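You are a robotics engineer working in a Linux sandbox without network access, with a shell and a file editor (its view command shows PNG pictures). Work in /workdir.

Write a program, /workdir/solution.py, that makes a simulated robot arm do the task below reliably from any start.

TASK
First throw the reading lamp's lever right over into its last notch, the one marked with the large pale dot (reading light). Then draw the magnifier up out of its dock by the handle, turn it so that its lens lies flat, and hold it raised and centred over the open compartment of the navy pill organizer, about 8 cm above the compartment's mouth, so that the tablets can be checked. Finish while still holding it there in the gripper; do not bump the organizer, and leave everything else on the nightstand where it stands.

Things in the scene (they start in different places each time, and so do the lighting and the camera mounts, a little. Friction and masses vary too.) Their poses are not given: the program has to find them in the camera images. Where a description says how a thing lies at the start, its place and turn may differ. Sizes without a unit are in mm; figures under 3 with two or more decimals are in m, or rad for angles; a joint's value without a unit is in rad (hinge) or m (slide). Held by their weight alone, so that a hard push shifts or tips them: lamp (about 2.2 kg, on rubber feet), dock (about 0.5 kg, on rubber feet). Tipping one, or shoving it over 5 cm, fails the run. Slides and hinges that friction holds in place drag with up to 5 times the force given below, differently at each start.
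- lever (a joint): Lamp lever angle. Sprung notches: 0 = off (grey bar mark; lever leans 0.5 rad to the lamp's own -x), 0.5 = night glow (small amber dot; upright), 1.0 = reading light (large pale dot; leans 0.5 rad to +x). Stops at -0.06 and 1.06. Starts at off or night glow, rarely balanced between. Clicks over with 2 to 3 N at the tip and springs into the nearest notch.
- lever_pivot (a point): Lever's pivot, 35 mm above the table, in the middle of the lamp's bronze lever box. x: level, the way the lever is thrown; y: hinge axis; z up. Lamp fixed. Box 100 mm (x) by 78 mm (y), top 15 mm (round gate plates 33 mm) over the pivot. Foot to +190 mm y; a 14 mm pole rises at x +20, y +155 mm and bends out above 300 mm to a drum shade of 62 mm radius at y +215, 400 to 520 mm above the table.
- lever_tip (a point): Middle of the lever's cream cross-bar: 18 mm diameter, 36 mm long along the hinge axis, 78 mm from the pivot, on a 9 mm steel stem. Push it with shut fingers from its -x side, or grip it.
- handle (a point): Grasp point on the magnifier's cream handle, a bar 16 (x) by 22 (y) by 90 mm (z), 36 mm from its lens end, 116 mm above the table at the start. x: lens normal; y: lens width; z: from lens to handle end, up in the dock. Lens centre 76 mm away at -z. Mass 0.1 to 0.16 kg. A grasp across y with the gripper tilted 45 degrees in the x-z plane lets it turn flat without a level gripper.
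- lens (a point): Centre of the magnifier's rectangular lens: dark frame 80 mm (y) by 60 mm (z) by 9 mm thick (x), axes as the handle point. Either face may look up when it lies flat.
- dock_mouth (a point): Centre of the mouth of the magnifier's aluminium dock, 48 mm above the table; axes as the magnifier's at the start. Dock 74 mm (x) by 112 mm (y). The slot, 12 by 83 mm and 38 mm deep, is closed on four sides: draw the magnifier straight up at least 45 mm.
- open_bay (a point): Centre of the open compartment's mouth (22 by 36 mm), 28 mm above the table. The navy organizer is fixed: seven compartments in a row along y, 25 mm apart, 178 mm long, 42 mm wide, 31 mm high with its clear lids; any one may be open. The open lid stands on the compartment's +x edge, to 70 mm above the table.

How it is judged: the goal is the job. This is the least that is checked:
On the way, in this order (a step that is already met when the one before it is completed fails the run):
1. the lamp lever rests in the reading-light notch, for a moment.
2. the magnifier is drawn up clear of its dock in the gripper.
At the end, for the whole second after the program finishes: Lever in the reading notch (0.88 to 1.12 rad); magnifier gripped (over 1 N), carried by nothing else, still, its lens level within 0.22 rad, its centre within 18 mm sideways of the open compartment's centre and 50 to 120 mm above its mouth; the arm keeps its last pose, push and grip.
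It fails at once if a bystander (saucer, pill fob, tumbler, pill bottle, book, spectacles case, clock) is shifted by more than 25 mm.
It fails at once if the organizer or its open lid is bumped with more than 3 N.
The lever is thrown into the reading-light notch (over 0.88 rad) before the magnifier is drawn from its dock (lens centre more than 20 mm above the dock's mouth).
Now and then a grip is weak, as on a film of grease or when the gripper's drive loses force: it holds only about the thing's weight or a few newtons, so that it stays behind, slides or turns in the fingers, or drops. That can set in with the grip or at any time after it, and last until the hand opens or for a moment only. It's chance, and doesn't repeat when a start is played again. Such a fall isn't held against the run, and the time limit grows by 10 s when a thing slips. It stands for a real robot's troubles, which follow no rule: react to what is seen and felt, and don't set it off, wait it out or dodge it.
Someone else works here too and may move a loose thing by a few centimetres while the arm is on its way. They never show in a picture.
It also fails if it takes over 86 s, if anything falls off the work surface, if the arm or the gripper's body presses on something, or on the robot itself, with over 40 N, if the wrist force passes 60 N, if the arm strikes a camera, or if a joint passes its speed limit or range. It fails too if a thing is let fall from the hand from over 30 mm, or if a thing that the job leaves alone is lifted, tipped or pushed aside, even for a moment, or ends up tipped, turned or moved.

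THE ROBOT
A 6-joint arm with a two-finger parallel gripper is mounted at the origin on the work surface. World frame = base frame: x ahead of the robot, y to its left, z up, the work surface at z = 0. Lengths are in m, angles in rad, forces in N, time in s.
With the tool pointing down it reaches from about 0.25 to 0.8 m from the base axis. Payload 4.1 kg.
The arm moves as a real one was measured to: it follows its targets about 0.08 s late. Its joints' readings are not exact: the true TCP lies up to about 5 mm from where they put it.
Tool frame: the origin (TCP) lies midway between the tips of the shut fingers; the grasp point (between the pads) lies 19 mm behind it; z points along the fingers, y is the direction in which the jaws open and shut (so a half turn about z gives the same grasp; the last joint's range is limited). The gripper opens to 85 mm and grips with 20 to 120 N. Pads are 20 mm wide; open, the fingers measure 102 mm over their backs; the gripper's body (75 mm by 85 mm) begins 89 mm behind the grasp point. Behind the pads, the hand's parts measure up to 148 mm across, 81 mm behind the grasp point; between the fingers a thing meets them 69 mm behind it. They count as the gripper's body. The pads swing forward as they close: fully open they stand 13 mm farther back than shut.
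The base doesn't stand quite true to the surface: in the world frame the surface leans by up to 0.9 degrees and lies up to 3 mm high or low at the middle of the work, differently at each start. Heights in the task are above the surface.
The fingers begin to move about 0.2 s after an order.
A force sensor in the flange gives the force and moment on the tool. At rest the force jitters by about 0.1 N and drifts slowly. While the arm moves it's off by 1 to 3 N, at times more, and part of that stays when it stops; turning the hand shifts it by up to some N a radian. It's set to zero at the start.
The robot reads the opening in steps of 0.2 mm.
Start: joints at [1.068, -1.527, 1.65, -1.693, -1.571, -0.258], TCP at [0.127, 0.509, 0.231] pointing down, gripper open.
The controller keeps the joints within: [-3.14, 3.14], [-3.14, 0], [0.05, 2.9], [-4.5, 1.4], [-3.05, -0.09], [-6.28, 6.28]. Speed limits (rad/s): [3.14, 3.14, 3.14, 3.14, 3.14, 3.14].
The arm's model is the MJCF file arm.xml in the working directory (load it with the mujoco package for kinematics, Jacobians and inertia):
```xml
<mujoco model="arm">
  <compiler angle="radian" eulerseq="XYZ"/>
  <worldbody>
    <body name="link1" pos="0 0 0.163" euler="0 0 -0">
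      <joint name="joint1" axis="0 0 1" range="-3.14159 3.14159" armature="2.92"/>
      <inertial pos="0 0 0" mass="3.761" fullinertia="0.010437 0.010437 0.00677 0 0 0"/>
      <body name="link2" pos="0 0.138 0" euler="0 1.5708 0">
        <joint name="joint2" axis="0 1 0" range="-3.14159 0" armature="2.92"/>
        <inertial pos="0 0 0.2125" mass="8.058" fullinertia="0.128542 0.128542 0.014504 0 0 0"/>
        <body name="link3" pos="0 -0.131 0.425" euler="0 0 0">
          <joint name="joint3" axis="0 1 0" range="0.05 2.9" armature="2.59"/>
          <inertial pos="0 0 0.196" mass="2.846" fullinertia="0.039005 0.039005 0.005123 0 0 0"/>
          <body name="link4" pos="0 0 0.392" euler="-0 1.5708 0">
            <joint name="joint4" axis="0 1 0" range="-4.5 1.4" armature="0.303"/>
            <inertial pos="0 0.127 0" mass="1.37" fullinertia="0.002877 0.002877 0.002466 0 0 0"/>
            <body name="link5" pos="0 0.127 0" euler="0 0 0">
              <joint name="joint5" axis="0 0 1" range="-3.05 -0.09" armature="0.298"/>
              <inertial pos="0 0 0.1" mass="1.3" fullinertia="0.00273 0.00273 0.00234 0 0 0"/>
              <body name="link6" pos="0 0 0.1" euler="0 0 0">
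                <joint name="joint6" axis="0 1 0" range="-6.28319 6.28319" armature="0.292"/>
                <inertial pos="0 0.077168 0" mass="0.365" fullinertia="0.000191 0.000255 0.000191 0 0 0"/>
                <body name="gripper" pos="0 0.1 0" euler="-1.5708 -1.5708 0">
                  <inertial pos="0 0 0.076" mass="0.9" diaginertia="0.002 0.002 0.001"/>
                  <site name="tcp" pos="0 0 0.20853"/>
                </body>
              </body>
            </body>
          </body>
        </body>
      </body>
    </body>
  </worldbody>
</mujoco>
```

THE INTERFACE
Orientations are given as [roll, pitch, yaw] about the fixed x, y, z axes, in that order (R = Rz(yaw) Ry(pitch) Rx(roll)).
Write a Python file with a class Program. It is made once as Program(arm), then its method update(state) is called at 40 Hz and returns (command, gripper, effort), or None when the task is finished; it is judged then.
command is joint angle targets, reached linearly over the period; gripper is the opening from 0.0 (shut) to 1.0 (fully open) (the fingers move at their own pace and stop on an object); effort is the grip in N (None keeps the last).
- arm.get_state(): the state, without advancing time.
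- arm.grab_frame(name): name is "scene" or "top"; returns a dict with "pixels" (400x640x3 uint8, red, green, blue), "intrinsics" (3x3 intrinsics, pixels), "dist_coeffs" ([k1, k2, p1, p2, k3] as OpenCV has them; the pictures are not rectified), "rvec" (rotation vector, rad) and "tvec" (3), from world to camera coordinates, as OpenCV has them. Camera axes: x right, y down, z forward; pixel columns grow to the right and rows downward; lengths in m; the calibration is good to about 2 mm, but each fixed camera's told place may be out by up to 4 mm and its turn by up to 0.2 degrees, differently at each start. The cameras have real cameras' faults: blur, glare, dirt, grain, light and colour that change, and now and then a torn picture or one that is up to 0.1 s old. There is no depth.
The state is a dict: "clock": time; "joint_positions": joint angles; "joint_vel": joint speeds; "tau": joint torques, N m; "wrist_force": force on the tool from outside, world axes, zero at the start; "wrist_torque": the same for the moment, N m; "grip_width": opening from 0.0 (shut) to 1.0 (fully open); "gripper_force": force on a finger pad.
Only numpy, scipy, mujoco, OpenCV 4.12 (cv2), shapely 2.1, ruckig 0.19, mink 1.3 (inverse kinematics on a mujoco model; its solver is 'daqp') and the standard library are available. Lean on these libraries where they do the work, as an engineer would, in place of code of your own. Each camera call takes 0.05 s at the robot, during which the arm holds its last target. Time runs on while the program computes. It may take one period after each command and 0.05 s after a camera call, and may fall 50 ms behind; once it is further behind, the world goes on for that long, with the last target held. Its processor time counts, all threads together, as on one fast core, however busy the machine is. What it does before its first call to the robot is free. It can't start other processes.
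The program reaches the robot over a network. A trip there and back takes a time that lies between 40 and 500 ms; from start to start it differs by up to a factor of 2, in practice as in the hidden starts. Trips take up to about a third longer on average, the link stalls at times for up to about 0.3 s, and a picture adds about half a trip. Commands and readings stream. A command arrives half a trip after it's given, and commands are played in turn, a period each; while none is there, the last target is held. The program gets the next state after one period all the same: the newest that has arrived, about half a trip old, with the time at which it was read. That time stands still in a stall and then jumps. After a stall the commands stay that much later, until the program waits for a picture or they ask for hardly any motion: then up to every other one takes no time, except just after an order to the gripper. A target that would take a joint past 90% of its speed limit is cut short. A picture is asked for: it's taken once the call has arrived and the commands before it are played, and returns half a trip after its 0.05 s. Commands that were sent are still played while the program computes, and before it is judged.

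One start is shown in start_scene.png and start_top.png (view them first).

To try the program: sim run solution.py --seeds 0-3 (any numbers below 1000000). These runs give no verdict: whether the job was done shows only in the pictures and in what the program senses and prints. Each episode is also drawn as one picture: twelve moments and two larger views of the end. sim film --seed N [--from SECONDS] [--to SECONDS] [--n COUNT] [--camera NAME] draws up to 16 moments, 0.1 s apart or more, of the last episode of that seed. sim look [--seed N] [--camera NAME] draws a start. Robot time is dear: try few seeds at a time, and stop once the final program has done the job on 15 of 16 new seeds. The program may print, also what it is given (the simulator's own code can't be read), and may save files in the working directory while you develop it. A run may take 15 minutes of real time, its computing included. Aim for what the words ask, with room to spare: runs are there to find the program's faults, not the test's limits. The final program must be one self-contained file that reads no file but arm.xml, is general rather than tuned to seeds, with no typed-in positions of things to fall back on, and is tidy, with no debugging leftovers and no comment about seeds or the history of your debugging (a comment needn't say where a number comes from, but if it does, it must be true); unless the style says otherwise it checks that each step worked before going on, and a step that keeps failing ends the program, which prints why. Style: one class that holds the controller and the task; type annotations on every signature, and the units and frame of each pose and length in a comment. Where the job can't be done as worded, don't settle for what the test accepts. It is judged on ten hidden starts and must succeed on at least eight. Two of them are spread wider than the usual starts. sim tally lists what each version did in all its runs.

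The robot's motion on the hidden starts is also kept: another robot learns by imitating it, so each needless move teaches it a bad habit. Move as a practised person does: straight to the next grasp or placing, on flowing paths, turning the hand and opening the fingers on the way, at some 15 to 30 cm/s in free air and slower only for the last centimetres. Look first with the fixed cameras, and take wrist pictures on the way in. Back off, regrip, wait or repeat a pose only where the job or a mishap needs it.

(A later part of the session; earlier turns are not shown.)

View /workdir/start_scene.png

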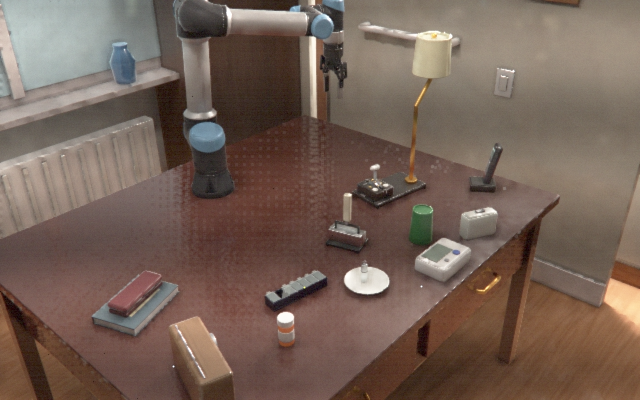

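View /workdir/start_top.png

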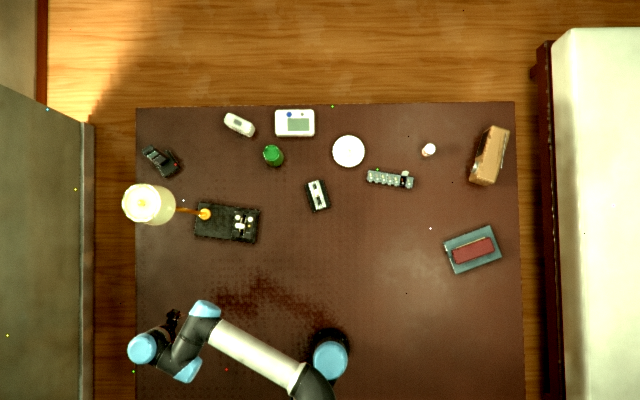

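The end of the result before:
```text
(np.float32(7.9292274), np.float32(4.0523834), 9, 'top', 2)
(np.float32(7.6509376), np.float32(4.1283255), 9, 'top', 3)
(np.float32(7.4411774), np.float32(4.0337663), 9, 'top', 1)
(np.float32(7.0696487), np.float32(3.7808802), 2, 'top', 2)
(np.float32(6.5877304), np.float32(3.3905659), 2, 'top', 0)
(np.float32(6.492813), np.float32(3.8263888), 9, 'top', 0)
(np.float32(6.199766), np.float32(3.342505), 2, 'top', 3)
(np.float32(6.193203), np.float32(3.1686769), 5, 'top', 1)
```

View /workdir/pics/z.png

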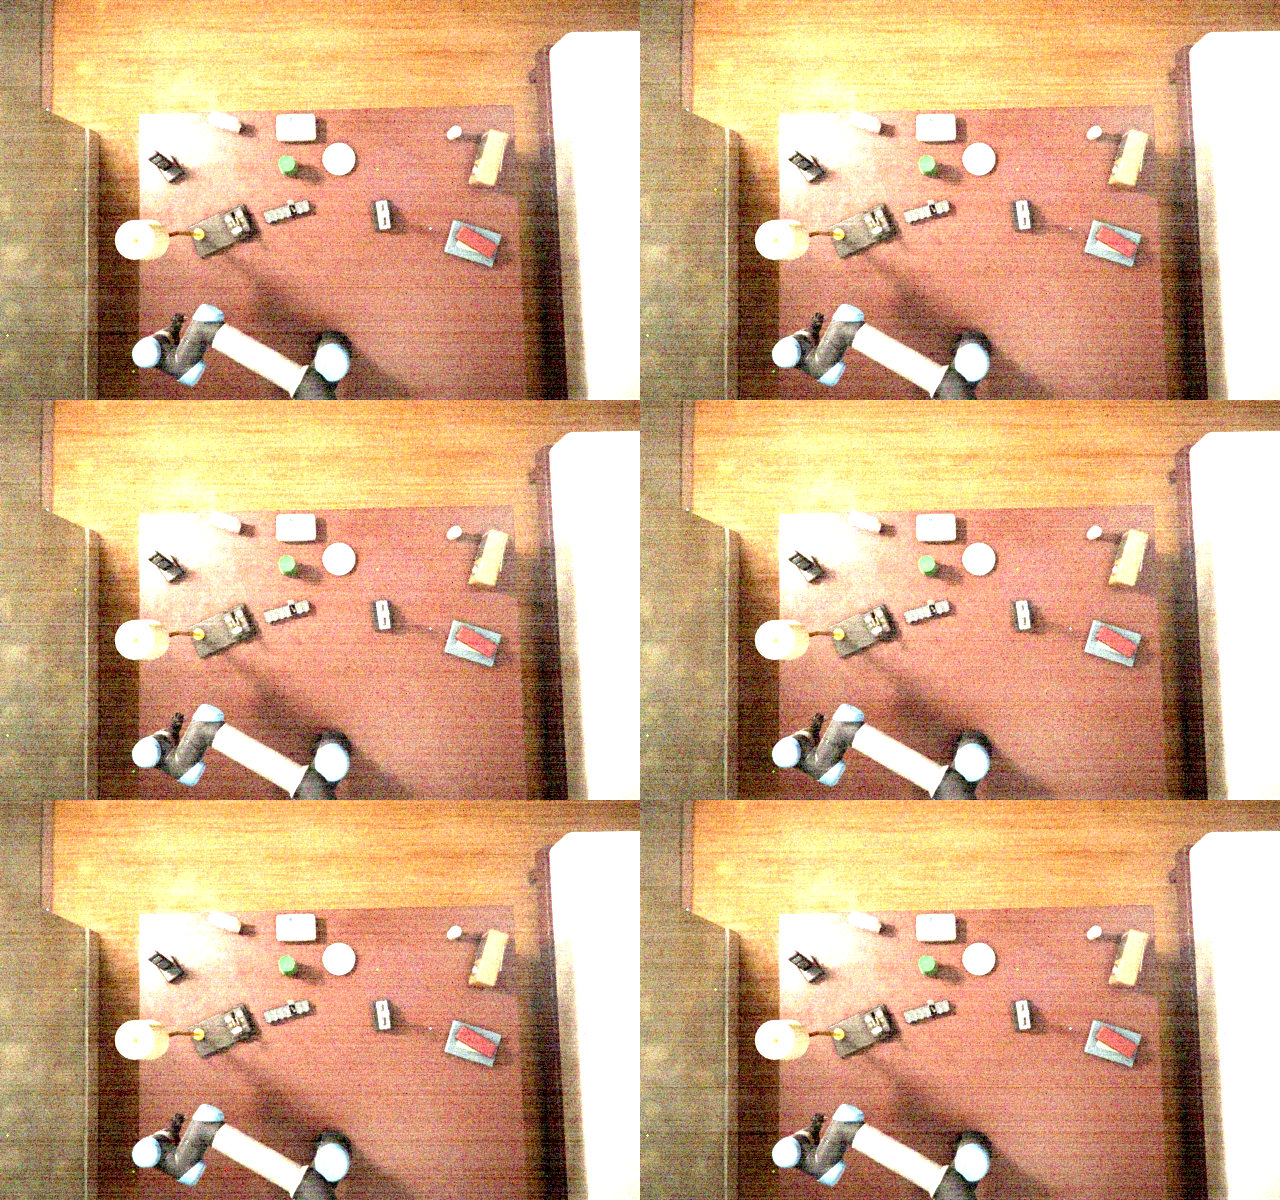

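```bash
cd /workdir; python - <<'E'
s=open('dev/p_head.py').read()
def rep(a,b,n=1):
    global s
    assert s.count(a)>=1,a
    s=s.replace(a,b)
rep('''Leg = tuple[Array, float]  # TCP pose to reach (world), speed (m/s)''','''Leg = tuple[Array, float, float]  # TCP pose to reach (world), speed (m/s), opening on the way (m)''')
a=s.index('FAST, NEAR'); b=s.index('SUPERSAMPLE = 3')
s=s[:a]+'''FAST, NEAR, SLOW, CREEP = 0.28, 0.14, 0.07, 0.008  # m/s: free air, near things, in contact, feeling
TURN_RADIUS = 0.2  # m of travel that one rad of turning counts as
MAX_OPENING, WIDE, NARROW, SHUT = 0.085, 0.072, 0.052, 0.0  # m between the pads
PAD_SETBACK = 0.019  # m from the TCP back to the grasp point, along tool z
TOOL_LENGTH = 0.2  # m from the force sensor to the pads
GRIP, LIGHT_GRIP = 80.0, 20.0  # N
BUMP = 9.0  # N of unexpected force that stops a move
STANDOFF = 0.085  # m back along tool z, where the last look before a grasp is taken
TRIES = 4

PIVOT_HEIGHT, LEVER_LENGTH = 0.035, 0.078  # m above the table; m from pivot to cross-bar
LEVER_GAP = 0.017  # m from the cross-bar's axis to the TCP when the shut fingers touch it
HANDLE_HEIGHT = 0.116  # m, handle point above the table when docked
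HANDLE_WIDTH = 0.022  # m, along the magnifier's y
LENS = np.array([0.0, 0.0, -0.076, 1.0])  # m, lens centre in the magnifier's frame
RIM = np.array([(0, y, z, 1) for y in (-0.036, 0, 0.036) for z in (-0.102, -0.076, -0.05)])  # m, likewise
DRAW = 0.115  # m straight up: the lens clears the slot even if the handle slides in the fingers
BAY_HEIGHT, BAY_PITCH = 0.028, 0.025  # m above the table; m between compartments
HOLD_HEIGHT = 0.08  # m, lens centre above the compartment's mouth
CARRY_HEIGHT = 0.185  # m, lens above the table: a magnifier that swings down still clears the lid

# Spheres that cover the arm: body, first and last centre (m, body frame), radius (m), number, and
# how far the centres move along y per m of opening.
ARM_SPHERES = (
    ("link2", (0, 0, 0), (0, 0, 0.425), 0.068, 8, 0),
    ("link3", (0, 0, 0), (0, 0, 0.392), 0.052, 10, 0),
    ("link4", (0, -0.01, 0), (0, 0.127, 0), 0.048, 5, 0),
    ("link5", (0, 0, -0.02), (0, 0, 0.1), 0.048, 5, 0),
    ("link6", (0, -0.02, 0), (0, 0.1, 0), 0.048, 5, 0),
    ("gripper", (0, 0, 0.03), (0, 0, 0.08), 0.044, 3, 0),
    ("gripper", (0, -0.042, 0.105), (0, -0.012, 0.135), 0.022, 3, -0.25),
    ("gripper", (0, 0.042, 0.105), (0, 0.012, 0.135), 0.022, 3, 0.25),
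    ("gripper", (0, -0.005, 0.155), (0, -0.002, 0.2), 0.009, 5, -0.5),
    ("gripper", (0, 0.005, 0.155), (0, 0.002, 0.2), 0.009, 5, 0.5),
)

'''+s[b:]
rep('''"flap": (200, 180, 170),
''','''"flap": (200, 180, 170),
    "glass": (175, 165, 160),
''')
rep('''rod("brass", (20, 155, 17), (20, 155, 32), 19) + rod("pole", (20, 155, 32), (20, 155, 300), 7)''','''rod("brass", (20, 155, 24), (20, 155, 30), 21) + rod("pole", (20, 155, 30), (20, 155, 300), 7)''')
rep('''MAGNIFIER = (box("frame", (-4.5, 4.5), (-40, 40), (-106, -101))''','''MAGNIFIER = (box("glass", (-1, 1), (-36, 36), (-102, -50)) + box("frame", (-4.5, 4.5), (-40, 40), (-106, -101))''')
rep('''def lamp_shape(place: Array) -> list[Patch]:
    """The lamp at a place whose fifth entry is the lever's angle (rad)."""
    frame = standing(place)
    return placed(LAMP, frame) + placed(LEVER, frame @ pose(PIVOT_HEIGHT * UP, (0, place[4] - 0.5, 0)))


def dock_shape(place: Array) -> list[Patch]:
    """The dock with the magnifier in it."""
    return placed(FULL_DOCK, standing(place))


def organizer_shape(place: Array) -> list[Patch]:
    """The organizer at a place whose fifth entry is the open compartment's y (m, own frame)."""
    y = 1000 * place[4]
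    opened = (box("bay", (-20, 19), (y - 12, y + 12), (30.9, 31))
              + box("flap", (21, 23), (y - 11, y + 11), (31, 70)))
    return placed(ORGANIZER + opened, standing(place))
''','''def on_table(patches: list[Patch]) -> Shape:
    """The shape of a thing that stands on the table; its parameters are its place."""
    return lambda place: placed(patches, standing(place))


def lever_at(angle: float) -> list[Patch]:
    """The lever at its joint angle (rad), in the lamp's frame."""
    return placed(LEVER, pose(PIVOT_HEIGHT * UP, (0, angle - 0.5, 0)))


def organizer_with(bay: float) -> list[Patch]:
    """The organizer with the compartment at y = `bay` (m, own frame) open."""
    y = 1000 * bay
    return (ORGANIZER + box("bay", (-20, 19), (y - 12, y + 12), (30.9, 31))
            + box("flap", (21, 23), (y - 11, y + 11), (31, 70)))
''')
rep("x, y, table height (m), yaw (rad), ...","x, y, table height (m), yaw (rad).")
rep('''def box(paint''','''def between(first: Array, second: Array, share: float) -> Array:
    """The pose that lies a share (0 to 1) of the way from one pose to another."""
    result = pose(first[:3, 3] + share * (second[:3, 3] - first[:3, 3]), share * turn_between(first, second))
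    result[:3, :3] = result[:3, :3] @ first[:3, :3]
    return result


def box(paint''')
rep('''def project(view''','''def shifted(view: View, shift: Array) -> View:
    """The view with its calibration corrected by `shift` pixels (column, row)."""
    intrinsics = view["intrinsics"].copy()
    intrinsics[:2, 2] += shift
    return {**view, "intrinsics": intrinsics}


def project(view''')
rep("def outlines(view: View, patches: list[Patch], shift: Array)","def outlines(view: View, patches: list[Patch])")
rep("face the camera, moved by `shift` pixels.","face the camera.")
rep("for patch in facing])) + shift","for patch in facing]))")
rep("patches: list[Patch], shifts: Array) -> float","patches: list[Patch]) -> float")
rep('''    for view, shift in zip(views, shifts):
        polygons = outlines(view, patches, shift)''','''    for view in views:
        polygons = outlines(view, patches)''')
rep("params: Array, shift: Array, steps","params: Array, steps")
rep("outlines(view, shape(params), shift)","outlines(view, shape(params))")
rep("shape(params + side * change), shift)","shape(params + side * change))")
rep("np.repeat(weights, 3) / (4 * scale)","np.repeat(weights, 3) / (40 * scale)  # the pixels' errors are far from independent")
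a=s.index('def fit('); b=s.index('def table_map')
s=s[:a]+'''def fit(views: list[View], shape: Shape, start: Array, steps: Vector, spread: Vector,
        slack: float) -> tuple[Array, list[View]]:
    """Refine a shape's parameters; also return the views with their calibration made to agree.

    `steps` are the parameters' difference steps (0 holds one), `spread` says how far they may stray
    from `start`, and `slack` how many pixels the calibration may be out.
    """
    count, steps = len(start), np.asarray(steps, float)
    prior = np.r_[start, np.zeros(2 * len(views))]
    stiffness = 1 / np.r_[spread, np.full(2 * len(views), slack)] ** 2
    reach = np.r_[np.where(steps > 0, 3 * steps, 1), np.full(2 * len(views), 1.5)]
    guess, corrected = prior.copy(), views
    for _ in range(6):
        matrix, gradient = np.diag(stiffness), stiffness * (prior - guess)
        for number, view in enumerate(corrected):
            index = np.r_[:count, count + 2 * number, count + 2 * number + 1]
            block, pull = normal_equations(view, shape, guess[:count], steps)
            matrix[np.ix_(index, index)] += block
            gradient[index] += pull
        change = np.linalg.solve(matrix, gradient)
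        size = np.abs(change / reach).max()
        guess += change / max(1.0, size)
        corrected = [shifted(view, shift) for view, shift in zip(views, guess[count:].reshape(-1, 2))]
        if size < 0.08:
            break
    return guess[:count], corrected


'''+s[b:]
s+='''

def locate(views: list[View], patches: list[Patch], guesses: list[Array], sure: float,
           slack: float) -> tuple[float, Array, list[View]]:
    """Refine guessed places until one's likeness passes `sure`: likeness, place and corrected views."""
    shape, results = on_table(patches), []
    for guess in sorted(guesses, key=lambda place: -likeness(views, shape(place))):
        place, corrected = fit(views, shape, guess, (0.002, 0.002, 0.002, 0.03), (0.05, 0.05, 0.003, 1), slack)
        results.append((likeness(corrected, shape(place)), place, corrected))
        if results[-1][0] > sure:
            break
    return max(results, key=lambda result: result[0])
'''
rep('''SUPERSAMPLE = 3
''','''CAMERAS = ("top", "scene")
WORK_AREA = np.array([(0.15, -0.62), (0.88, 0.72)])  # m, least and greatest x, y searched (world frame)
HALF_TURN, FULL_TURN = (np.radians(np.arange(-limit, limit, 10)) for limit in (90, 180))  # yaws searched
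SUPERSAMPLE = 3
''')
open('dev/p_head.py','w').write(s)
E
cat > dev/p_ctl.py <<'E'


# ---------------------------------------------------------------- controller and task

class Program:
    """Runs the task as a generator that yields one command per period."""

    def __init__(self, arm: Any) -> None:
        cv2.setNumThreads(1)
        self.arm = arm
        model = mujoco.MjModel.from_xml_path("arm.xml")
        self.chain = mink.Configuration(model)
        self.reach_task = mink.FrameTask("tcp", "site", position_cost=1.0, orientation_cost=0.3)
        self.limits = [mink.ConfigurationLimit(model, min_distance_from_limits=0.04)]
        counts = [row[4] for row in ARM_SPHERES]
        self.sphere_bodies = np.repeat([model.body(row[0]).id for row in ARM_SPHERES], counts)
        self.sphere_centres = np.vstack([np.linspace(row[1], row[2], row[4]) for row in ARM_SPHERES])  # m, body frames
        self.sphere_radii = np.repeat([row[3] for row in ARM_SPHERES], counts)  # m
        self.sphere_spreads = np.repeat([(0, row[5], 0) for row in ARM_SPHERES], counts, axis=0)
        self.sphere_pairs = np.nonzero(self.sphere_bodies[:, None] - self.sphere_bodies >= 3)  # that could collide

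        self.state: dict[str, Any] = {}
        self.joints = np.zeros(6)  # rad, last commanded
        self.tcp = np.eye(4)  # last commanded TCP pose, world frame
        self.opening = MAX_OPENING  # m, last commanded
        self.effort = GRIP  # N, last commanded
        self.first_views: dict[str, View] = {}  # from the start, with corrected calibration
        self.lamp, self.dock, self.organizer = np.zeros((3, 4))  # places: x, y, z (m), yaw (rad), world frame
        self.tumbler = np.zeros(4)  # place, as above
        self.lever = 0.0  # rad
        self.bay = 0.0  # m, the open compartment's y in the organizer's frame
        self.fallen: Array | None = None  # the magnifier's pose (world frame) when it lies outside its dock
        self.held: Array | None = None  # the magnifier's pose in the TCP frame while it is carried
        self.steps = self.run()

    def update(self, state: dict[str, Any]) -> Command | None:
        """The next command, or None once the task is done or given up."""
        self.state = state
        try:
            return next(self.steps, None)
        except RuntimeError as reason:
            self.note(f"giving up: {reason}")
            return None

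    def note(self, text: str) -> None:
        """Print a line of progress."""
        print(f"{self.state['clock']:5.1f} s  {text}")

    # ------------------------------------------------------------ kinematics

    def forward(self, joints: Array) -> Array:
        """TCP pose (world frame) at the joint angles (rad)."""
        self.chain.update(np.asarray(joints, float))
        return self.chain.get_transform_frame_to_world("tcp", "site").as_matrix()

    def inverse(self, tcp: Array, near: Array) -> Array | None:
        """Joint angles (rad) close to `near` for a TCP pose (world frame), or None if out of reach."""
        self.chain.update(near)
        self.reach_task.set_target(mink.SE3.from_matrix(tcp))
        for _ in range(8):
            change = mink.solve_ik(self.chain, [self.reach_task], 1.0, "daqp", damping=1e-6, limits=self.limits)
            self.chain.integrate_inplace(change, 1.0)
            if np.abs(change).max() < 0.01:
                reached = np.abs(self.reach_task.compute_error(self.chain)).max() < 1e-3
                return self.chain.q.copy() if reached else None
        return None

    def spheres(self, joints: Array, opening: float) -> Array:
        """Centres (m, world frame) of the arm's spheres at the joint angles (rad) and opening (m)."""
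        self.chain.update(np.asarray(joints, float))
        turns = self.chain.data.xmat[self.sphere_bodies].reshape(-1, 3, 3)
        local = self.sphere_centres + opening * self.sphere_spreads
        return self.chain.data.xpos[self.sphere_bodies] + np.einsum("nij,nj->ni", turns, local)

    def silhouette(self, view: View, centres: Array) -> tuple[Array, Array]:
        """Pixel centres and radii of the arm's spheres, from their centres (m, world frame)."""
        distances = np.linalg.norm(centres - view["eye"], axis=1)
        return project(view, centres), 1 + self.sphere_radii * view["intrinsics"][0, 0] / distances

    # ------------------------------------------------------------ planning

    def obstacles(self, without: Sequence[str] = ()) -> Array:
        """Upright cylinders round the things: x, y, radius, bottom, top (m, world frame)."""
        things = {
            "lamp": (self.lamp, [(0.02, 0.215, 0.065, 0.39, 0.53), (0.02, 0.185, 0.035, 0.3, 0.4),
                                 (0.02, 0.155, 0.012, 0, 0.34), (0, 0, 0.06, 0, 0.055), (0, 0.12, 0.09, 0, 0.03)]),
            "lever": (self.lamp, [(LEVER_LENGTH * np.sin(self.lever - 0.5), 0, 0.02, 0, 0.122)]),
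            "dock": (self.dock, [(0, y, 0.03, 0, 0.048) for y in (-0.035, 0, 0.035)]),
            "organizer": (self.organizer, [(0, y, 0.026, 0, 0.031) for y in np.linspace(-0.07, 0.07, 5)]
                          + [(0.022, self.bay, 0.013, 0, 0.07)]),
            "tumbler": (self.tumbler, [(0, 0, 0.036, 0, 0.11)]),
        }
        if self.fallen is None and self.held is None:
            things["handle"] = (self.dock, [(0, 0, 0.014, 0, 0.17), (0, 0, 0.04, 0, 0.07)])
        return np.array([(*(standing(place) @ (x, y, 0, 1))[:2], *size)
                         for name, (place, parts) in things.items() if name not in without
                         for x, y, *size in parts])

    def clearance(self, centres: Array, tcp: Array, cylinders: Array) -> float:
        """Least gap (m) of the arm's spheres and its load to the things, the base and the arm itself."""
        outer, inner = self.sphere_pairs
        radii = self.sphere_radii
        own = np.linalg.norm(centres[outer] - centres[inner], axis=1) - radii[outer] - radii[inner]
        base = np.linalg.norm(centres[outer] - centres[outer, 2:].clip(0, 0.2) * UP, axis=1) - radii[outer] - 0.08
        if self.held is not None:
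            centres = np.vstack([centres, (RIM @ (tcp @ self.held).T)[:, :3]])
            radii = np.r_[radii, np.full(len(RIM), 0.005)]
        aside = np.linalg.norm(centres[:, None, :2] - cylinders[:, :2], axis=2) - cylinders[:, 2]
        above = np.maximum(centres[:, 2:] - cylinders[:, 4], cylinders[:, 3] - centres[:, 2:])
        things = np.hypot(np.maximum(aside, 0), np.maximum(above, 0)) - radii[:, None]
        return min(things.min(), own.min(), base.min())

    def route_cost(self, route: list[Array], opening: float, cylinders: Array, watched: Array | None) -> float:
        """Joint travel (rad) along TCP poses (world frame), plus penalties for passing close to things,
        for nearing a singularity, and for hiding the `watched` points (m, world frame) at the end."""
        joints, previous, cost, tightest = self.joints, self.tcp, 0.0, np.inf
        for goal in route:
            distance, angle = np.linalg.norm(goal[:3, 3] - previous[:3, 3]), np.linalg.norm(turn_between(previous, goal))
            count = int(max(distance / 0.06, angle / 0.35)) + 1
            for number in range(count):
                tcp = between(previous, goal, (number + 1) / count)
                following = self.inverse(tcp, joints)
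                if following is None:
                    return np.inf
                cost += np.linalg.norm((following - joints) * (1.5, 1.5, 1.2, 0.8, 0.8, 0.6))
                cost += 3 * np.maximum(0.5 - np.abs([np.sin(following[4]), following[2]]), 0).sum()
                joints = following
                centres = self.spheres(joints, opening)
                gap = self.clearance(centres, tcp, cylinders)
                cost += 10 * max(0.0, 0.025 - gap)
                tightest = min(tightest, gap)
            previous = goal
        if watched is not None:
            for view in self.first_views.values():
                pixels, radii = self.silhouette(view, centres)
                gaps = np.linalg.norm(project(view, watched)[:, None] - pixels, axis=2) - radii
                cost += 1.5 * np.mean(gaps.min(1) < 2)
        return cost + 60 * max(0.0, 0.025 - tightest) + 20 * (tightest < 0)

    def best_route(self, routes: list[list[Array]], opening: float, watched: Array | None = None,
                   without: Sequence[str] = ()) -> list[Array]:
        """The cheapest of several lists of TCP poses (world frame), ignoring the things named."""
        cylinders = self.obstacles(without)
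        costs = [self.route_cost(route, opening, cylinders, watched) for route in routes]
        if not np.isfinite(min(costs, default=np.inf)):
            raise RuntimeError("the goal is out of the arm's reach")
        self.debug(f"costs {np.round(costs, 1)}")
        return routes[int(np.argmin(costs))]

    @staticmethod
    def ways(start: Array, goal: Array) -> list[list[Array]]:
        """Routes between TCP poses (world frame): straight, or bent upwards or towards the base."""
        middle = between(start, goal, 0.5)
        inward = -np.r_[middle[:2, 3], 0] / np.linalg.norm(middle[:2, 3])
        bends = (0.06 * UP, 0.06 * inward, 0.12 * inward, 0.05 * inward + 0.12 * UP)  # m
        return [[goal]] + [[pose(bend) @ middle, goal] for bend in bends]

    def nearer_grip(self, tcp: Array) -> Array:
        """The TCP pose (world frame) or its half turn about tool z, whichever is less to turn to."""
        return min((tcp, tcp @ pose(rotvec=np.pi * UP)), key=lambda each: np.linalg.norm(turn_between(self.tcp, each)))

    def free_spot(self) -> Array:
        """A point (m, world frame) on the table near the hand, with room round it for the magnifier."""
        brightness = features(table_map(self.first_views["top"], 0.0, WORK_AREA))[0]
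        detail = np.abs(cv2.GaussianBlur(brightness, (0, 0), 1.5) - cv2.GaussianBlur(brightness, (0, 0), 5))
        room = CELL * cv2.distanceTransform((detail < 0.8).astype(np.uint8), cv2.DIST_L2, 5)
        points = WORK_AREA[0] + CELL * np.indices(room.shape)[::-1].reshape(2, -1).T
        room = room.ravel()
        for x, y, radius, _, _ in self.obstacles():
            room = np.minimum(room, np.linalg.norm(points - (x, y), axis=1) - radius)
        merit = (np.minimum(room, 0.16) - 0.12 * np.linalg.norm(points - self.tcp[:2, 3], axis=1)
                 - np.maximum(np.abs(np.linalg.norm(points, axis=1) - 0.5) - 0.13, 0) * 5)
        return np.r_[points[np.argmax(merit)], self.organizer[2]]

    # ------------------------------------------------------------ motion

    def command(self) -> Command:
        """The command that holds the last targets."""
        return self.joints.copy(), self.opening / MAX_OPENING, self.effort

    def moved(self, offset: Vector) -> Array:
        """The commanded TCP pose shifted by `offset` (m, world frame)."""
        return pose(offset) @ self.tcp

    def glide(self, legs: list[Leg], stop: Callable[[], bool] | None = None) -> Steps:
        """Move along straight legs with blended corners; return False if `stop` ended the move early."""
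        plan, previous, end, braking = [], self.tcp, 0.0, 0.0
        for goal, speed, opening in legs:
            turn, shift = turn_between(previous, goal), goal[:3, 3] - previous[:3, 3]
            length = max(np.linalg.norm(shift), TURN_RADIUS * np.linalg.norm(turn), 1e-5)
            request, profile = ruckig.InputParameter(1), ruckig.Trajectory(1)
            request.target_position, request.max_velocity = [length], [speed]
            request.max_acceleration, request.max_jerk = [0.8], [5.0]
            ruckig.Ruckig(1).calculate(request, profile)
            ramp = sum(profile.profiles[0][0].t[:3])
            begin = end - min(ramp, braking)
            plan.append((begin, profile, shift / length, turn / length, opening))
            previous, end, braking = goal, begin + profile.duration, ramp

        start, clock, rate, stopping = self.tcp, 0.0, 1.0, False
        while clock < end and rate > 0:
            stopping = stopping or (stop is not None and stop())
            rate -= 0.2 * stopping + 1e-9 * stopping
            clock += PERIOD * max(rate, 0.0)
            tcp = start.copy()
            for begin, profile, shift, turn, opening in plan:
                if clock > begin:
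                    travelled = profile.at_time(min(clock - begin, profile.duration))[0][0]
                    tcp[:3, :3] = pose(rotvec=travelled * turn)[:3, :3] @ tcp[:3, :3]
                    tcp[:3, 3] += travelled * shift
                    self.opening = self.opening if stopping else opening
            joints = self.inverse(tcp, self.joints)
            if joints is None:
                raise RuntimeError("the path leaves the arm's reach")
            self.joints, self.tcp = joints, tcp
            yield self.command()
        return not stopping

    def wait_for(self, done: Callable[[], bool], timeout: float) -> Steps:
        """Hold still until `done` or for `timeout` s; return whether it is done."""
        for _ in range(round(timeout / PERIOD)):
            if done():
                return True
            yield self.command()
        return done()

    def release(self, opening: float) -> Steps:
        """Open the fingers to `opening` (m) and wait until they have let go."""
        self.opening, self.effort, self.held = opening, GRIP, None
        yield from self.wait_for(lambda: self.width() > HANDLE_WIDTH + 0.012, 1.5)

    # ------------------------------------------------------------ feeling

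    def width(self) -> float:
        """Opening of the fingers (m)."""
        return float(self.state["grip_width"]) * MAX_OPENING

    def holding(self) -> bool:
        """Whether the fingers are about as far apart as the handle is thick."""
        return abs(self.width() - HANDLE_WIDTH) < 0.008

    def firm(self) -> bool:
        """Whether the handle is held with a good part of the force that was asked for."""
        return self.holding() and self.state["gripper_force"] > 0.3 * GRIP

    def bump_guard(self, limit: float = BUMP, drift: float = 10.0) -> Callable[[], bool]:
        """A test for the wrist force changing by over `limit` N, beyond a sensor drift of `drift` N/s."""
        usual = np.array(self.state["wrist_force"], float)

        def bumped() -> bool:
            change = self.state["wrist_force"] - usual
            size = np.linalg.norm(change)
            usual[:] += change * min(1.0, drift * PERIOD / (size + 1e-9))
            return bool(size > limit)
        return bumped

    # ------------------------------------------------------------ looking

    def look(self, cameras: Sequence[str] = CAMERAS, frames: int = 1) -> list[View]:
        """Views from the cameras named, with the pixels that the arm hides masked."""
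        views = [make_view([self.arm.grab_frame(name) for _ in range(frames)]) for name in cameras]
        self.state = self.arm.get_state()
        centres = self.spheres(self.state["joint_positions"], self.width())
        for name, view in zip(cameras, views):
            view["intrinsics"] = self.first_views.get(name, view)["intrinsics"]
            for pixel, radius in zip(*self.silhouette(view, centres)):
                cv2.circle(view["clear"], pixel.round().astype(int), round(radius), 0, -1)
        return views

    def survey(self) -> None:
        """Find the lamp and its lever's notch, the dock, the open compartment and the tumbler."""
        for attempt in range(TRIES):
            views = self.look(frames=1 + attempt)
            count, top = 5 + 2 * attempt, views[0]
            dock_score, self.dock, views = locate(
                views, FULL_DOCK, search(top, FULL_DOCK, 0.05, WORK_AREA, HALF_TURN, count), 0.5, 1.2)
            lamp_score, self.lamp, lamp_views = locate(
                views, LAMP, search(top, LAMP, 0.035, WORK_AREA, FULL_TURN, count), 0.38, 0.5)
            row_score, self.organizer, row_views = locate(
                views, ORGANIZER, search(top, ORGANIZER, 0.03, WORK_AREA, HALF_TURN, count), 0.6, 0.5)
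            bays = sorted((likeness(row_views, on_table(organizer_with(bay))(self.organizer)), bay)
                          for bay in BAY_PITCH * np.arange(-3, 4))
            self.debug(f"{dock_score:.2f} {lamp_score:.2f} {row_score:.2f} {bays[-1][0]:.2f} {bays[-2][0]:.2f}")
            if dock_score > 0.42 and lamp_score > 0.28 and bays[-1][0] > max(0.5, row_score + 0.02, bays[-2][0] + 0.04):
                break
        else:
            raise RuntimeError("the lamp, the dock and the open compartment cannot all be made out")
        self.first_views = dict(zip(CAMERAS, views))
        self.bay = bays[-1][1]
        self.lever = self.read_lever(lamp_views, (0.0, 0.25, 0.5))[1]
        red, green, blue = cv2.split(cv2.GaussianBlur(table_map(top, 0.07, WORK_AREA), (0, 0), 3))
        self.tumbler[:2] = WORK_AREA[0] + CELL * np.array(cv2.minMaxLoc(green - np.maximum(red, blue))[3])
        self.note(f"lamp at {self.lamp.round(3)}, lever at {self.lever} rad, dock at {self.dock.round(3)}, "
                  f"open compartment at {self.over_bay(0)[:2].round(3)}")

    def read_lever(self, views: list[View], angles: Vector) -> tuple[float, float]:
        """The likeness and the angle (rad) of the likeliest of the lever's `angles`."""
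        scores = [(max(likeness(views, on_table(lever_at(angle + play))(self.lamp)) for play in (-0.06, 0, 0.06)), angle)
                  for angle in angles]
        self.debug(f"lever {np.round(scores, 2)[:, 0]}")
        return max(scores)

    def follow(self, name: str, scene: View, patches: list[Patch], place: Array, sure: float) -> Array:
        """The place of a thing that someone may have moved; the top camera is used only if need be."""
        shape = on_table(patches)
        seen, _ = fit([scene], shape, place, (0.002, 0.002, 0, 0.03), (0.05, 0.05, 1, 1), 0.1)
        score = likeness([scene], shape(seen))
        self.debug(f"follow {name} {score:.2f} {(seen - place).round(4)}")
        if score > sure and np.linalg.norm((seen - place) * (1, 1, 0, 0.08)) < 0.006:
            return place
        views = self.look(["top"]) + [scene]
        area, yaws = place[:2] + [[-0.3], [0.3]], place[3] + np.radians(np.arange(-30, 31, 10))
        guesses = [guess + (0, 0, place[2], 0) for guess in search(views[0], patches, 0.04, area, yaws, 3)]
        offsets = np.arange(-0.048, 0.049, 0.008)
        guesses.append(max((place + (x, y, 0, 0) for x in offsets for y in offsets),
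                           key=lambda guess: likeness([scene], shape(guess))))
        near = [guess for guess in guesses if np.linalg.norm(guess[:2] - place[:2]) < 0.1]
        score, seen, _ = locate(views, patches, near + [place], sure + 0.1, 0.4)
        if score < 0.6 * sure:
            self.note(f"the {name} is hard to see; taking it to be where it was")
            return place
        self.note(f"the {name} stands {1000 * np.linalg.norm(seen[:2] - place[:2]):.0f} mm from where it was")
        self.debug(f"{score:.2f} {seen.round(4)}")
        return seen

    def see_in_hand(self) -> float | None:
        """Update the magnifier's pose in the fingers; return how far it has turned (rad), None if unseen."""
        for attempt in range(2):
            views = self.look(frames=1 + attempt)
            expected = self.forward(self.state["joint_positions"]) @ self.held

            def slid(slip: Array) -> Array:  # slip: x, y, z (m, magnifier frame), turn about its y (rad)
                return pose(rotvec=(0, slip[3], 0)) @ pose(slip[:3])

            def shape(slip: Array) -> list[Patch]:
                return placed(MAGNIFIER, expected @ slid(slip))

            def refined(guess: Array) -> tuple[float, Array]:
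                slip, corrected = fit(views, shape, guess, (0.002, 0.002, 0.002, 0.03), (0.005, 0.004, 0.015, 0.3), 0.4)
                return likeness(corrected, shape(slip)), slip

            score, slip = refined(np.zeros(4))
            self.debug(f"in hand {score:.2f} {slip.round(3)}")
            if score < 0.5:
                droop = np.sign(expected[2, 0]) * np.radians(np.arange(-20, 111, 10))
                guesses = [np.array([0, 0, z, -turn]) for turn in droop for z in np.arange(-0.048, 0.013, 0.012)]
                guesses.sort(key=lambda guess: -likeness(views, shape(guess)))
                score, slip = max([(score, slip)] + [refined(guess) for guess in guesses[:3]], key=lambda each: each[0])
                self.debug(f"in hand, searched {score:.2f} {slip.round(3)}")
            if score > 0.33:
                if abs(slip[3]) < 0.08:  # too little to tell from the pictures' noise
                    slip, _ = fit(views, shape, slip * (1, 1, 1, 0), (0.002, 0.002, 0.002, 0), (0.005, 0.004, 0.015, 1), 0.4)
                self.held = self.held @ slid(slip)
                return float(abs(slip[3]))
        return None

    def see_loose(self, near: Array) -> bool:
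        """Look for the magnifier in its dock, or fallen near a point (m, world frame); True if found."""
        views = self.look(frames=2)
        _, dock, dock_views = locate(views, DOCK, [self.dock], 1.0, 0.4)
        upright = standing(dock) @ pose(HANDLE_HEIGHT * UP)
        score = likeness(dock_views[1:], placed(HANDLE, upright))
        self.debug(f"docked {score:.2f} {dock.round(3)}")
        if self.fallen is None and score > 0.45:
            self.dock = locate(views, FULL_DOCK, [dock], 1.0, 0.4)[1]
            return True

        flat = pose(0.008 * UP, (0, np.pi / 2, 0))
        before = list(self.first_views.values())

        def lying(params: Array) -> Array:  # params: the handle point's place, then roll and pitch (rad)
            return standing(params) @ pose(rotvec=(params[4], params[5], 0)) @ flat

        def shape(params: Array) -> list[Patch]:
            return placed(MAGNIFIER, lying(params))

        def novelty(params: Array) -> float:
            return likeness(views, shape(params)) - 0.5 * max(0.0, likeness(before, shape(params)))

        area = near[:2] + [[-0.32], [0.32]]
        guesses = [max((np.r_[place[:2], self.dock[2] + z, place[3], 0, pitch]
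                        for z, pitch in ((0, 0), (0.015, 0.3), (0.025, -0.3), (0.03, 0), (0.045, -0.45), (0.02, 0.45))), key=novelty)
                   for place in search(views[0], placed(MAGNIFIER, flat), 0.01, area, FULL_TURN, 8)]
        results = []
        for guess in sorted(guesses, key=novelty)[-3:]:
            params, _ = fit(views, shape, guess, (0.002, 0.002, 0.002, 0.03, 0.05, 0.03), (0.05, 0.05, 0.01, 1, 0.2, 0.2), 0.4)
            results.append((novelty(params), params))
        score, params = max(results, key=lambda result: result[0])
        self.debug(f"loose {[round(each[0], 2) for each in results]} {params.round(3)}")
        if score > 0.33:
            self.dock, self.fallen = dock, lying(params)
        return score > 0.33

    # ------------------------------------------------------------ the lever

    def pushing(self, angle: float, back: float, below: float) -> Array:
        """TCP pose (world frame) for the shut fingers at the cross-bar with the lever at `angle` (rad),
        `back` m short of touching it and with their tips `below` m under its axis."""
        x = LEVER_LENGTH * np.sin(angle - 0.5) - LEVER_GAP - back
        z = LEVER_LENGTH * np.cos(angle - 0.5) + PIVOT_HEIGHT - below
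        return self.nearer_grip(standing(self.lamp) @ pose((x, 0, z), np.pi * np.sqrt([0.5, 0.5, 0])))

    def push_lever(self) -> Steps:
        """Push the lever over along its arc; return whether it was felt to click and then give way."""
        self.lamp = self.follow("lamp", self.look(["scene"])[0], LAMP + lever_at(self.lever), self.lamp, 0.35)
        frame = standing(self.lamp)
        rest, bumped, clicks = np.array(self.state["wrist_torque"]), self.bump_guard(11.0, 2.0), [0.0]

        def jammed() -> bool:
            bar = (np.linalg.inv(frame) @ self.forward(self.state["joint_positions"]))[0, 3] + LEVER_GAP
            if bar > -0.005:
                clicks.append((self.state["wrist_torque"] - rest) @ frame[:3, 1] / TOOL_LENGTH)
            return bumped()

        # The fingers rise a little faster than the cross-bar does, so that friction helps it over.
        legs = [(self.pushing(self.lever, 0.012, 0.022 - 0.016 * self.lever), NEAR, SHUT)]
        legs += [(self.pushing(angle, 0, below), SLOW, SHUT)
                 for angle, below in ((0.25, 0.013), (0.6, 0.011), (0.94, 0.013)) if angle > self.lever + 0.15]
        through = yield from self.glide(legs, jammed)
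        self.debug(f"push {through} {max(clicks):.1f}")
        return through and max(clicks) > 1.2

    def throw_lever(self) -> Steps:
        """Throw the lever into its last notch, and end with the open hand poised at the magnifier."""
        for _ in range(TRIES):
            poised = self.pushing(self.lever, 0.048, 0.0)
            over = self.pushing(self.lever, 0.06, -0.06)
            route = self.best_route([way + [poised] for way in self.ways(self.tcp, over) + [[]]], SHUT)
            if not (yield from self.glide([(each, FAST, SHUT) for each in route], self.bump_guard())):
                self.note("bumped into something on the way to the lever")
                yield from self.glide([(self.moved(0.05 * UP), NEAR, SHUT)])
            felt = yield from self.push_lever()
            self.lever = 1.0
            yield from self.approach(self.moved(0.055 * UP - 0.012 * standing(self.lamp)[:3, 0]))
            scene = self.look(["scene"])[0]
            score, self.lever = self.read_lever([scene], (0.0, 0.5, 1.0))
            if score < 0.3 or self.lever < 1:
                self.lamp = self.follow("lamp", scene, LAMP, self.lamp, 0.35)
                score, self.lever = self.read_lever(self.look(), (0.0, 0.5, 1.0))
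            if score < 0.25:
                self.note("the lever is hidden; going by feel")
                self.lever = 1.0 if felt else 0.0
            if self.lever == 1:
                self.note("the lever is in the reading notch")
                self.dock = self.follow("dock", scene, FULL_DOCK, self.dock, 0.45)
                return
            self.note("the lever has not gone over")
        raise RuntimeError("the lever will not stay in the reading notch")

    # ------------------------------------------------------------ the magnifier

    def resting(self) -> Array:
        """The magnifier's pose (world frame) where it waits to be grasped."""
        return standing(self.dock) @ pose(HANDLE_HEIGHT * UP) if self.fallen is None else self.fallen

    def grasps(self) -> list[Array]:
        """TCP poses (world frame) across the handle's width: tilted at the dock, else from above."""
        magnifier = self.resting()
        if self.fallen is None:
            return [self.nearer_grip(magnifier @ pose(rotvec=(0, lean * 0.75 * np.pi, 0)) @ pose(PAD_SETBACK * UP))
                    for lean in (-1, 1)]
        down = np.arctan2(-magnifier[2, 0], -magnifier[2, 2])
        return [self.nearer_grip(magnifier @ pose(-0.008 * UP, (0, down, 0)) @ pose(0.005 * UP))]

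    def approach(self, clear: Array) -> Steps:
        """Go by the TCP pose `clear` (world frame) to stand off from the handle, opening on the way."""
        opening = WIDE if self.fallen is None else NARROW
        routes = [[clear] + way for grasp in self.grasps() for way in self.ways(clear, grasp @ pose(-STANDOFF * UP))]
        route = self.best_route(routes, opening, without=["lever"] if self.opening == SHUT else [])
        legs = [(route[0], FAST, self.opening)] + [(each, FAST, opening) for each in route[1:]]
        if not (yield from self.glide(legs, self.bump_guard(1.5 * BUMP))):
            raise RuntimeError("the arm bumped into something on the way to the magnifier")

    def grasp(self) -> Steps:
        """Close in on the handle and grip it; return whether the grip is firm."""
        goal = min(self.grasps(), key=lambda each: np.linalg.norm(turn_between(self.tcp, each)))
        standoff, opening = goal @ pose(-STANDOFF * UP), self.opening
        aside = np.linalg.norm((np.linalg.inv(goal) @ self.tcp)[:2, 3]) > 0.008
        legs = [(goal @ pose(-0.06 * UP), NEAR, opening)] if aside else []
        if self.fallen is None:
            legs += [(goal @ pose(-0.008 * UP), NEAR, opening), (goal, NEAR, SHUT)]
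            if not (yield from self.glide(legs, self.bump_guard(6.0))) and self.opening != SHUT:
                yield from self.glide([(standoff, NEAR, opening)])
                return False
        else:  # the fingertips end close over the table, so the last stretch is felt out
            yield from self.glide(legs + [(goal @ pose(-0.012 * UP), NEAR, opening)], self.bump_guard(6.0))
            yield from self.wait_for(lambda: np.abs(self.state["joint_positions"] - self.joints).max() < 0.002, 0.6)
            if not (yield from self.glide([(goal, CREEP, opening)], self.bump_guard(4.0, 0.0))):
                yield from self.glide([(self.forward(self.state["joint_positions"]) @ pose(-0.004 * UP), SLOW, opening)])
        for _ in range(2):
            self.opening = SHUT
            yield from self.wait_for(lambda: self.firm() or self.width() < 0.008, 1.3)
            if self.firm() or not self.holding():
                break
            self.note("the grip is weak; gripping again")
            yield from self.release(NARROW)
        if self.firm():
            self.held = np.linalg.inv(self.tcp) @ self.resting()
            self.held[1, 3] = 0.0  # the fingers centre it
            return True
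        yield from self.release(opening)
        yield from self.glide([(standoff, NEAR, opening)])
        return False

    def over_bay(self, height: float) -> Array:
        """The point (m, world frame) `height` m above the open compartment's mouth."""
        return (standing(self.organizer) @ (0, self.bay, BAY_HEIGHT + height, 1))[:3]

    def levelled(self, centre: Array, heading: float) -> Array:
        """TCP pose (world frame) for the lens flat at `centre` (m), its far end towards `heading` (rad)."""
        options = [pose(centre, heading * UP) @ pose(rotvec=(0, -np.pi / 2, 0)) @ pose(-LENS[:3], flip * UP)
                   @ np.linalg.inv(self.held) for flip in (0, np.pi)]
        return min(options, key=lambda tcp: tcp[2, 2])

    def heading(self) -> float:
        """Where the lens's far end points (rad about world z)."""
        x, y, _ = -(self.tcp @ self.held)[:3, 2]
        return float(np.arctan2(y, x))

    def carry_route(self, first: list[Array], target: Array) -> list[Array]:
        """TCP poses by `first` to the lens level above `target` (m), with room to come down (world frame)."""
        start = first[-1] if first else self.tcp
        high = np.r_[target[:2], self.organizer[2] + CARRY_HEIGHT]
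        goals = [self.levelled(high, heading) for heading in np.radians(np.arange(-180, 180, 20))]
        routes = [first + [goal, pose(target - high) @ goal] for goal in goals
                  if np.linalg.norm(turn_between(start, goal)) < 2.7]
        watched = target + [(x, y, z) for x in (-0.025, 0.025) for y in (-0.025, 0.025) for z in (0, 0.02)]
        return self.best_route(routes, HANDLE_WIDTH, watched, ["dock"] if first else [])[:-1]

    def carry(self) -> Steps:
        """Draw the magnifier up and bring it level over the organizer; return whether the grip held."""
        start = self.tcp
        *_, lifted, poised = self.carry_route([self.moved(DRAW * UP)], self.over_bay(HOLD_HEIGHT))
        bumped = self.bump_guard(2 * BUMP)
        legs = [(between(start, lifted, 0.35), NEAR, SHUT), (lifted, FAST, SHUT), (poised, FAST, SHUT)]
        if (yield from self.glide(legs, lambda: bumped() or not self.firm())):
            return True
        self.note("the magnifier has slipped or caught on something")
        if self.tcp[2, 3] < start[2, 3] + 0.033:  # the lens has not left the slot
            yield from self.glide([(start, SLOW, SHUT)], self.bump_guard())
            yield from self.release(WIDE if self.fallen is None else NARROW)
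        return False

    def present(self) -> Steps:
        """Lower the lens to its place, checking it before and after; return whether it is there."""
        target, turned = self.over_bay(HOLD_HEIGHT), 0.0
        for _ in range(TRIES):
            turn = self.see_in_hand() if self.firm() else None
            if turn is None or not self.firm():
                self.note("the magnifier is not held as it should be")
                return False
            magnifier = self.tcp @ self.held
            error, tilt = (magnifier @ LENS)[:3] - target, np.arccos(min(1.0, abs(magnifier[2, 0])))
            if np.linalg.norm(error[:2]) < 0.008 and abs(error[2]) < 0.012 and tilt < 0.1:
                self.note(f"the lens is level within {tilt:.2f} rad and {np.round(1000 * error)} mm from its place")
                return True
            if (turned and turn) or turn > 0.45:
                self.note(f"the magnifier has turned {turn:.2f} rad in the fingers")
                return False
            turned += turn
            goal, bumped = self.levelled(target, self.heading()), self.bump_guard()
            legs = [(between(self.tcp, pose(error[2] * UP / 2) @ goal, 1), NEAR, SHUT)] if turn else []
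            yield from self.glide(legs + [(goal, NEAR, SHUT)], lambda: bumped() or not self.firm())
        return False

    def lay_down(self, seated: Array) -> Steps:
        """Lay a slipping magnifier on a free part of the table; `seated` is its pose in the TCP frame
        as it was grasped. The lens's end is set down first and the handle pivots in a light grip."""
        self.held, spot = seated, self.free_spot()
        self.note(f"laying the magnifier down at {spot[:2].round(2)} to grip it afresh")
        rise = [self.moved((CARRY_HEIGHT - self.tcp[2, 3]) * UP)] if self.tcp[2, 3] < CARRY_HEIGHT - 0.04 else []
        route = self.carry_route(rise, spot + 0.1 * UP)
        if not (yield from self.glide([(each, FAST, SHUT) for each in route], lambda: not self.holding())):
            return
        ahead = np.array([np.cos(self.heading()), np.sin(self.heading()), 0])
        if self.see_in_hand() is None:
            self.held = seated @ pose(rotvec=(0, -np.sign((self.tcp @ seated)[2, 0]) * np.pi / 2, 0))
        magnifier = self.tcp @ self.held
        along = np.linalg.inv(magnifier) @ self.tcp @ (0, 0, -0.012, 1)
        pivot = (magnifier @ (0, 0, along[2], 1))[:3]  # where the pads pinch the handle
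        length = along[2] + 0.106
        droop = np.clip(np.arctan2(magnifier[2, 2], -magnifier[:3, 2] @ ahead), 0, np.pi / 2)
        lowest = 0.016 + pivot[2] - self.tcp[2, 3]
        heights = np.linspace(max(length * np.sin(droop), lowest) + 0.015, lowest, 5)
        slopes = np.minimum(np.arcsin(np.minimum((heights[:-1] + 0.01) / length, 1)), min(droop, 1.25))
        backs = np.r_[0, np.cumsum(-np.diff(heights) * np.tan(slopes))]
        # A magnifier that hangs straight down is tipped forward first, so that it cannot jam on the table.
        tip = np.cross(ahead, UP) * max(0.0, droop - 1.15)
        poses = [pose(spot + height * UP + (backs[-1] / 2 - back - 0.03) * ahead, share * tip) @ pose(-pivot) @ self.tcp
                 for height, back, share in zip(heights, backs, (1, 1, 0.7, 0.3, 0))]
        yield from self.glide([(poses[0], NEAR, SHUT)], lambda: not self.holding())
        self.effort, bumped = LIGHT_GRIP, self.bump_guard(15.0, 2.0)
        yield from self.glide([(each, SLOW, SHUT) for each in poses[1:]], lambda: bumped() or not self.holding())
        self.fallen = pose(spot)

    def find_again(self) -> Steps:
        """Let go, move the arm out of the cameras' way, find the magnifier and stand off from it."""
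        near = self.tcp[:3, 3] * (1, 1, 0)
        if self.opening == SHUT:
            yield from self.release(NARROW)
        rest = [(x, y, 0.02) for x in (-0.08, 0, 0.08) for y in (-0.08, 0, 0.08)]
        for attempt in range(TRIES):
            clear = self.tcp @ pose(-0.07 * UP) if self.tcp[2, 3] < 0.2 else self.tcp
            bearing, yaw = np.arctan2(near[1], near[0]), np.arctan2(self.tcp[1, 1], self.tcp[0, 1]) - np.pi / 2
            stations = [pose((reach * np.cos(bearing + swing), reach * np.sin(bearing + swing), 0.25), yaw * UP)
                        @ pose(rotvec=(0, np.pi, 0)) for reach in (0.3, 0.42) for swing in (-0.7, -0.35, 0, 0.45, 0.8)]
            routes = [[clear, station] for station in stations if not attempt or np.linalg.norm(station - self.tcp) > 0.2]
            if attempt or self.fallen is not None or np.linalg.norm(near[:2] - self.dock[:2]) > 0.09:
                routes = routes
            else:
                routes = [[clear]]
            route = self.best_route(routes, self.opening, near + rest)
            yield from self.glide([(each, FAST, self.opening) for each in route], self.bump_guard(1.5 * BUMP))
            if self.see_loose(near):
                self.note("the magnifier is in its dock" if self.fallen is None
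                          else f"the magnifier lies at {self.fallen[:3, 3].round(3)}")
                yield from self.approach(self.tcp)
                return
        raise RuntimeError("the magnifier is nowhere to be seen")

    # ------------------------------------------------------------ the task

    def run(self) -> Steps:
        """The whole task."""
        self.joints = np.array(self.state["joint_positions"], float)
        self.tcp = self.forward(self.joints)
        self.survey()
        yield from self.throw_lever()
        for _ in range(TRIES):
            if (yield from self.grasp()):
                seated = self.held
                if (yield from self.carry()) and (yield from self.present()):
                    self.note("done")
                    return
                if self.held is not None and self.holding():
                    yield from self.lay_down(seated)
            yield from self.find_again()
        raise RuntimeError("the magnifier cannot be held over the compartment")

    def debug(self, text: str) -> None:
        self.note("    " + text)
E
sed -i 's/shifts=self.shifts.copy(),/fallen=self.fallen,first=self.first_views if len(self.shots)==1 else None,/; s/opening=self.opening))/opening=self.opening))/' dev/p_log.py
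sh dev/go.sh 0-3
```

```text
seed 0: ran (18.82 s, 3.11 s of it while the program computed)
  peaks (forces smoothed over 0.04 s; joint_speed as a share of its limit): {'wrist_N': 6.74, 'joint_speed': 0.49}
  printed:
      0.5 s      0.58 0.37 0.58 0.71 0.48
      0.5 s      lever [0.18 0.34 0.44]
      0.5 s  lamp at [ 0.631  0.24   0.003 -0.326], lever at 0.5 rad, dock at [ 0.663  0.044  0.002 -1.537], open compartment at [ 0.476 -0.125]
      0.5 s      costs [1.7 1.7 2.  2.4 1.9 1.6]
      4.5 s      follow lamp 0.36 [-0.011   0.0078  0.      0.0085]
      4.9 s  the lamp stands 1 mm from where it was
      4.9 s      0.37 [ 0.6297  0.2393  0.0063 -0.3298]
      6.8 s      push True 7.5
      6.8 s      costs [ 2.8  2.  24.2 24.4  1.9  1.4  1.6  1.5  2.   1.7]
      8.6 s      lever [ 0.13 -0.02  0.29]
      8.6 s      follow lamp 0.38 [-0.0076  0.0044  0.      0.0089]
      9.0 s  the lamp stands 8 mm from where it was
      9.0 s      0.36 [ 0.6226  0.2434  0.0065 -0.3191]
     10.0 s      lever [ 0.09 -0.09  0.37]
     10.0 s  the lever is in the reading notch
     10.0 s      follow dock 0.54 [-0.0079  0.003   0.     -0.0069]
     10.3 s  the dock stands 4 mm from where it was
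     10.3 s      0.70 [ 0.6591  0.0432  0.005  -1.5356]
     12.0 s      costs [ 3.8  3.9  3.   3.9 27.4  6.   4.   3.7  3.3  3.1  3.2  3.7  4.4  3.6]
     15.7 s      in hand 0.59 [-0.    -0.     0.003 -0.009]
     17.3 s      in hand 0.58 [-0.    -0.     0.    -0.003]
     17.3 s  the lens is level within 0.00 rad and [ 0.  1. -0.] mm from its place
     17.3 s  done
seed 1: ran (16.13 s, 0.97 s of it while the program computed)
  peaks (forces smoothed over 0.04 s; joint_speed as a share of its limit): {'wrist_N': 7.57, 'joint_speed': 0.45}
  printed:
      0.6 s      0.67 0.61 0.54 0.67 0.45
      0.6 s      lever [ 0.71  0.27 -0.08]
      0.6 s  lamp at [ 0.559  0.394 -0.001 -0.005], lever at 0.0 rad, dock at [ 0.579 -0.245 -0.002  1.404], open compartment at [ 0.469 -0.105]
      0.6 s      costs [1.3 1.3 1.5 1.9 1.5 1.2]
      3.2 s      follow lamp 0.62 [ 0.001  -0.0004  0.     -0.0018]
      5.2 s      push True 6.4
      5.2 s      costs [ 1.5  1.6  1.7  2.   1.8  4.7  4.5 25.8 26.5  4.7]
      8.6 s      lever [0.05 0.11 0.5 ]
      8.6 s  the lever is in the reading notch
      8.6 s      follow dock 0.56 [ 0.0038 -0.0042  0.      0.0067]
     10.0 s      costs [ 3.2  3.8  2.9  3.5  3.6  inf 26.4  3.3  2.9  2.6  2.3  2.5  3.3  4.
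      3.3]
     13.0 s      in hand 0.57 [-0.005  0.003  0.     0.037]
     14.6 s      in hand 0.66 [-0.002  0.001 -0.    -0.002]
     14.6 s  the lens is level within 0.00 rad and [-1.  1. -2.] mm from its place
     14.6 s  done
seed 2: ran (8.37 s, 1.03 s of it while the program computed)
  peaks (forces smoothed over 0.04 s; joint_speed as a share of its limit): {'wrist_N': 12.46, 'joint_speed': 0.25}; upsets: ['lamp was moved 19 mm at 2.9 s']
  printed:
      0.7 s      0.79 0.44 0.66 0.77 0.52
      0.7 s      lever [ 0.46 -0.04  0.08]
      0.7 s  lamp at [0.56  0.451 0.004 0.192], lever at 0.0 rad, dock at [ 4.580e-01 -2.000e-01  1.000e-03  1.354e+00], open compartment at [0.599 0.005]
      0.7 s      costs [1.3 1.3 1.5 1.9 1.5 1.2]
      3.5 s      follow lamp 0.64 [ 0.0088 -0.001   0.     -0.0004]
      3.8 s  the lamp stands 16 mm from where it was
      3.8 s      0.53 [0.5738 0.4441 0.0071 0.1874]
      6.2 s      push False 13.7
      6.2 s      costs [ 1.9  1.9  2.   2.3  2.1  4.3  4.1  5.3 26.4  4.3]
      6.8 s  giving up: the arm bumped into something on the way to the magnifier
seed 3: ran (15.47 s, 0.98 s of it while the program computed)
  peaks (forces smoothed over 0.04 s; joint_speed as a share of its limit): {'wrist_N': 5.28, 'joint_speed': 0.55}; upsets: ['lamp was moved 25 mm at 1.7 s']
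  printed:
      0.4 s      0.78 0.53 0.69 0.80 0.56
      0.4 s      lever [ 0.61 -0.09  0.01]
      0.4 s  lamp at [ 0.45   0.322 -0.001  0.202], lever at 0.0 rad, dock at [ 0.627  0.16  -0.    -1.356], open compartment at [ 0.404 -0.26 ]
      0.4 s      costs [1.5 1.5 1.7 2.  1.8 1.3]
      2.7 s      follow lamp -0.09 [0.0016 0.0015 0.     0.0227]
      3.0 s  the lamp stands 25 mm from where it was
      3.0 s      0.61 [ 0.4367  0.3436 -0.0012  0.2001]
      5.2 s      push True 7.4
      5.2 s      costs [24.3  3.1 24.6  4.1  2.5  1.2  1.2  1.2  1.5  1.4]
      7.1 s      lever [-0.04  0.16  0.11]
      7.1 s      follow lamp 0.41 [ 0.0039 -0.0027  0.      0.03  ]
      7.6 s      lever [-0.07  0.12  0.25]
      7.6 s  the lever is hidden; going by feel
      7.6 s  the lever is in the reading notch
      7.6 s      follow dock 0.69 [ 0.0005 -0.0003  0.      0.0117]
      8.9 s      costs [ 4.8  4.   3.1  2.9  inf 28.   5.1  4.8  4.4  4.2  4.   3.9  4.6  5.2
      4.6]
     12.6 s      in hand 0.69 [-0.001 -0.002  0.002 -0.001]
     14.0 s      in hand 0.68 [-0.    -0.     0.    -0.005]
     14.0 s  the lens is level within 0.00 rad and [ 0. -0.  0.] mm from its place
     14.0 s  done
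seed 0 drawn, picture: /workdir/pics/film_24_0.png
seed 1 drawn, picture: /workdir/pics/film_24_1.png
seed 2 drawn, picture: /workdir/pics/film_24_2.png
seed 3 drawn, picture: /workdir/pics/film_24_3.png
4 run
```

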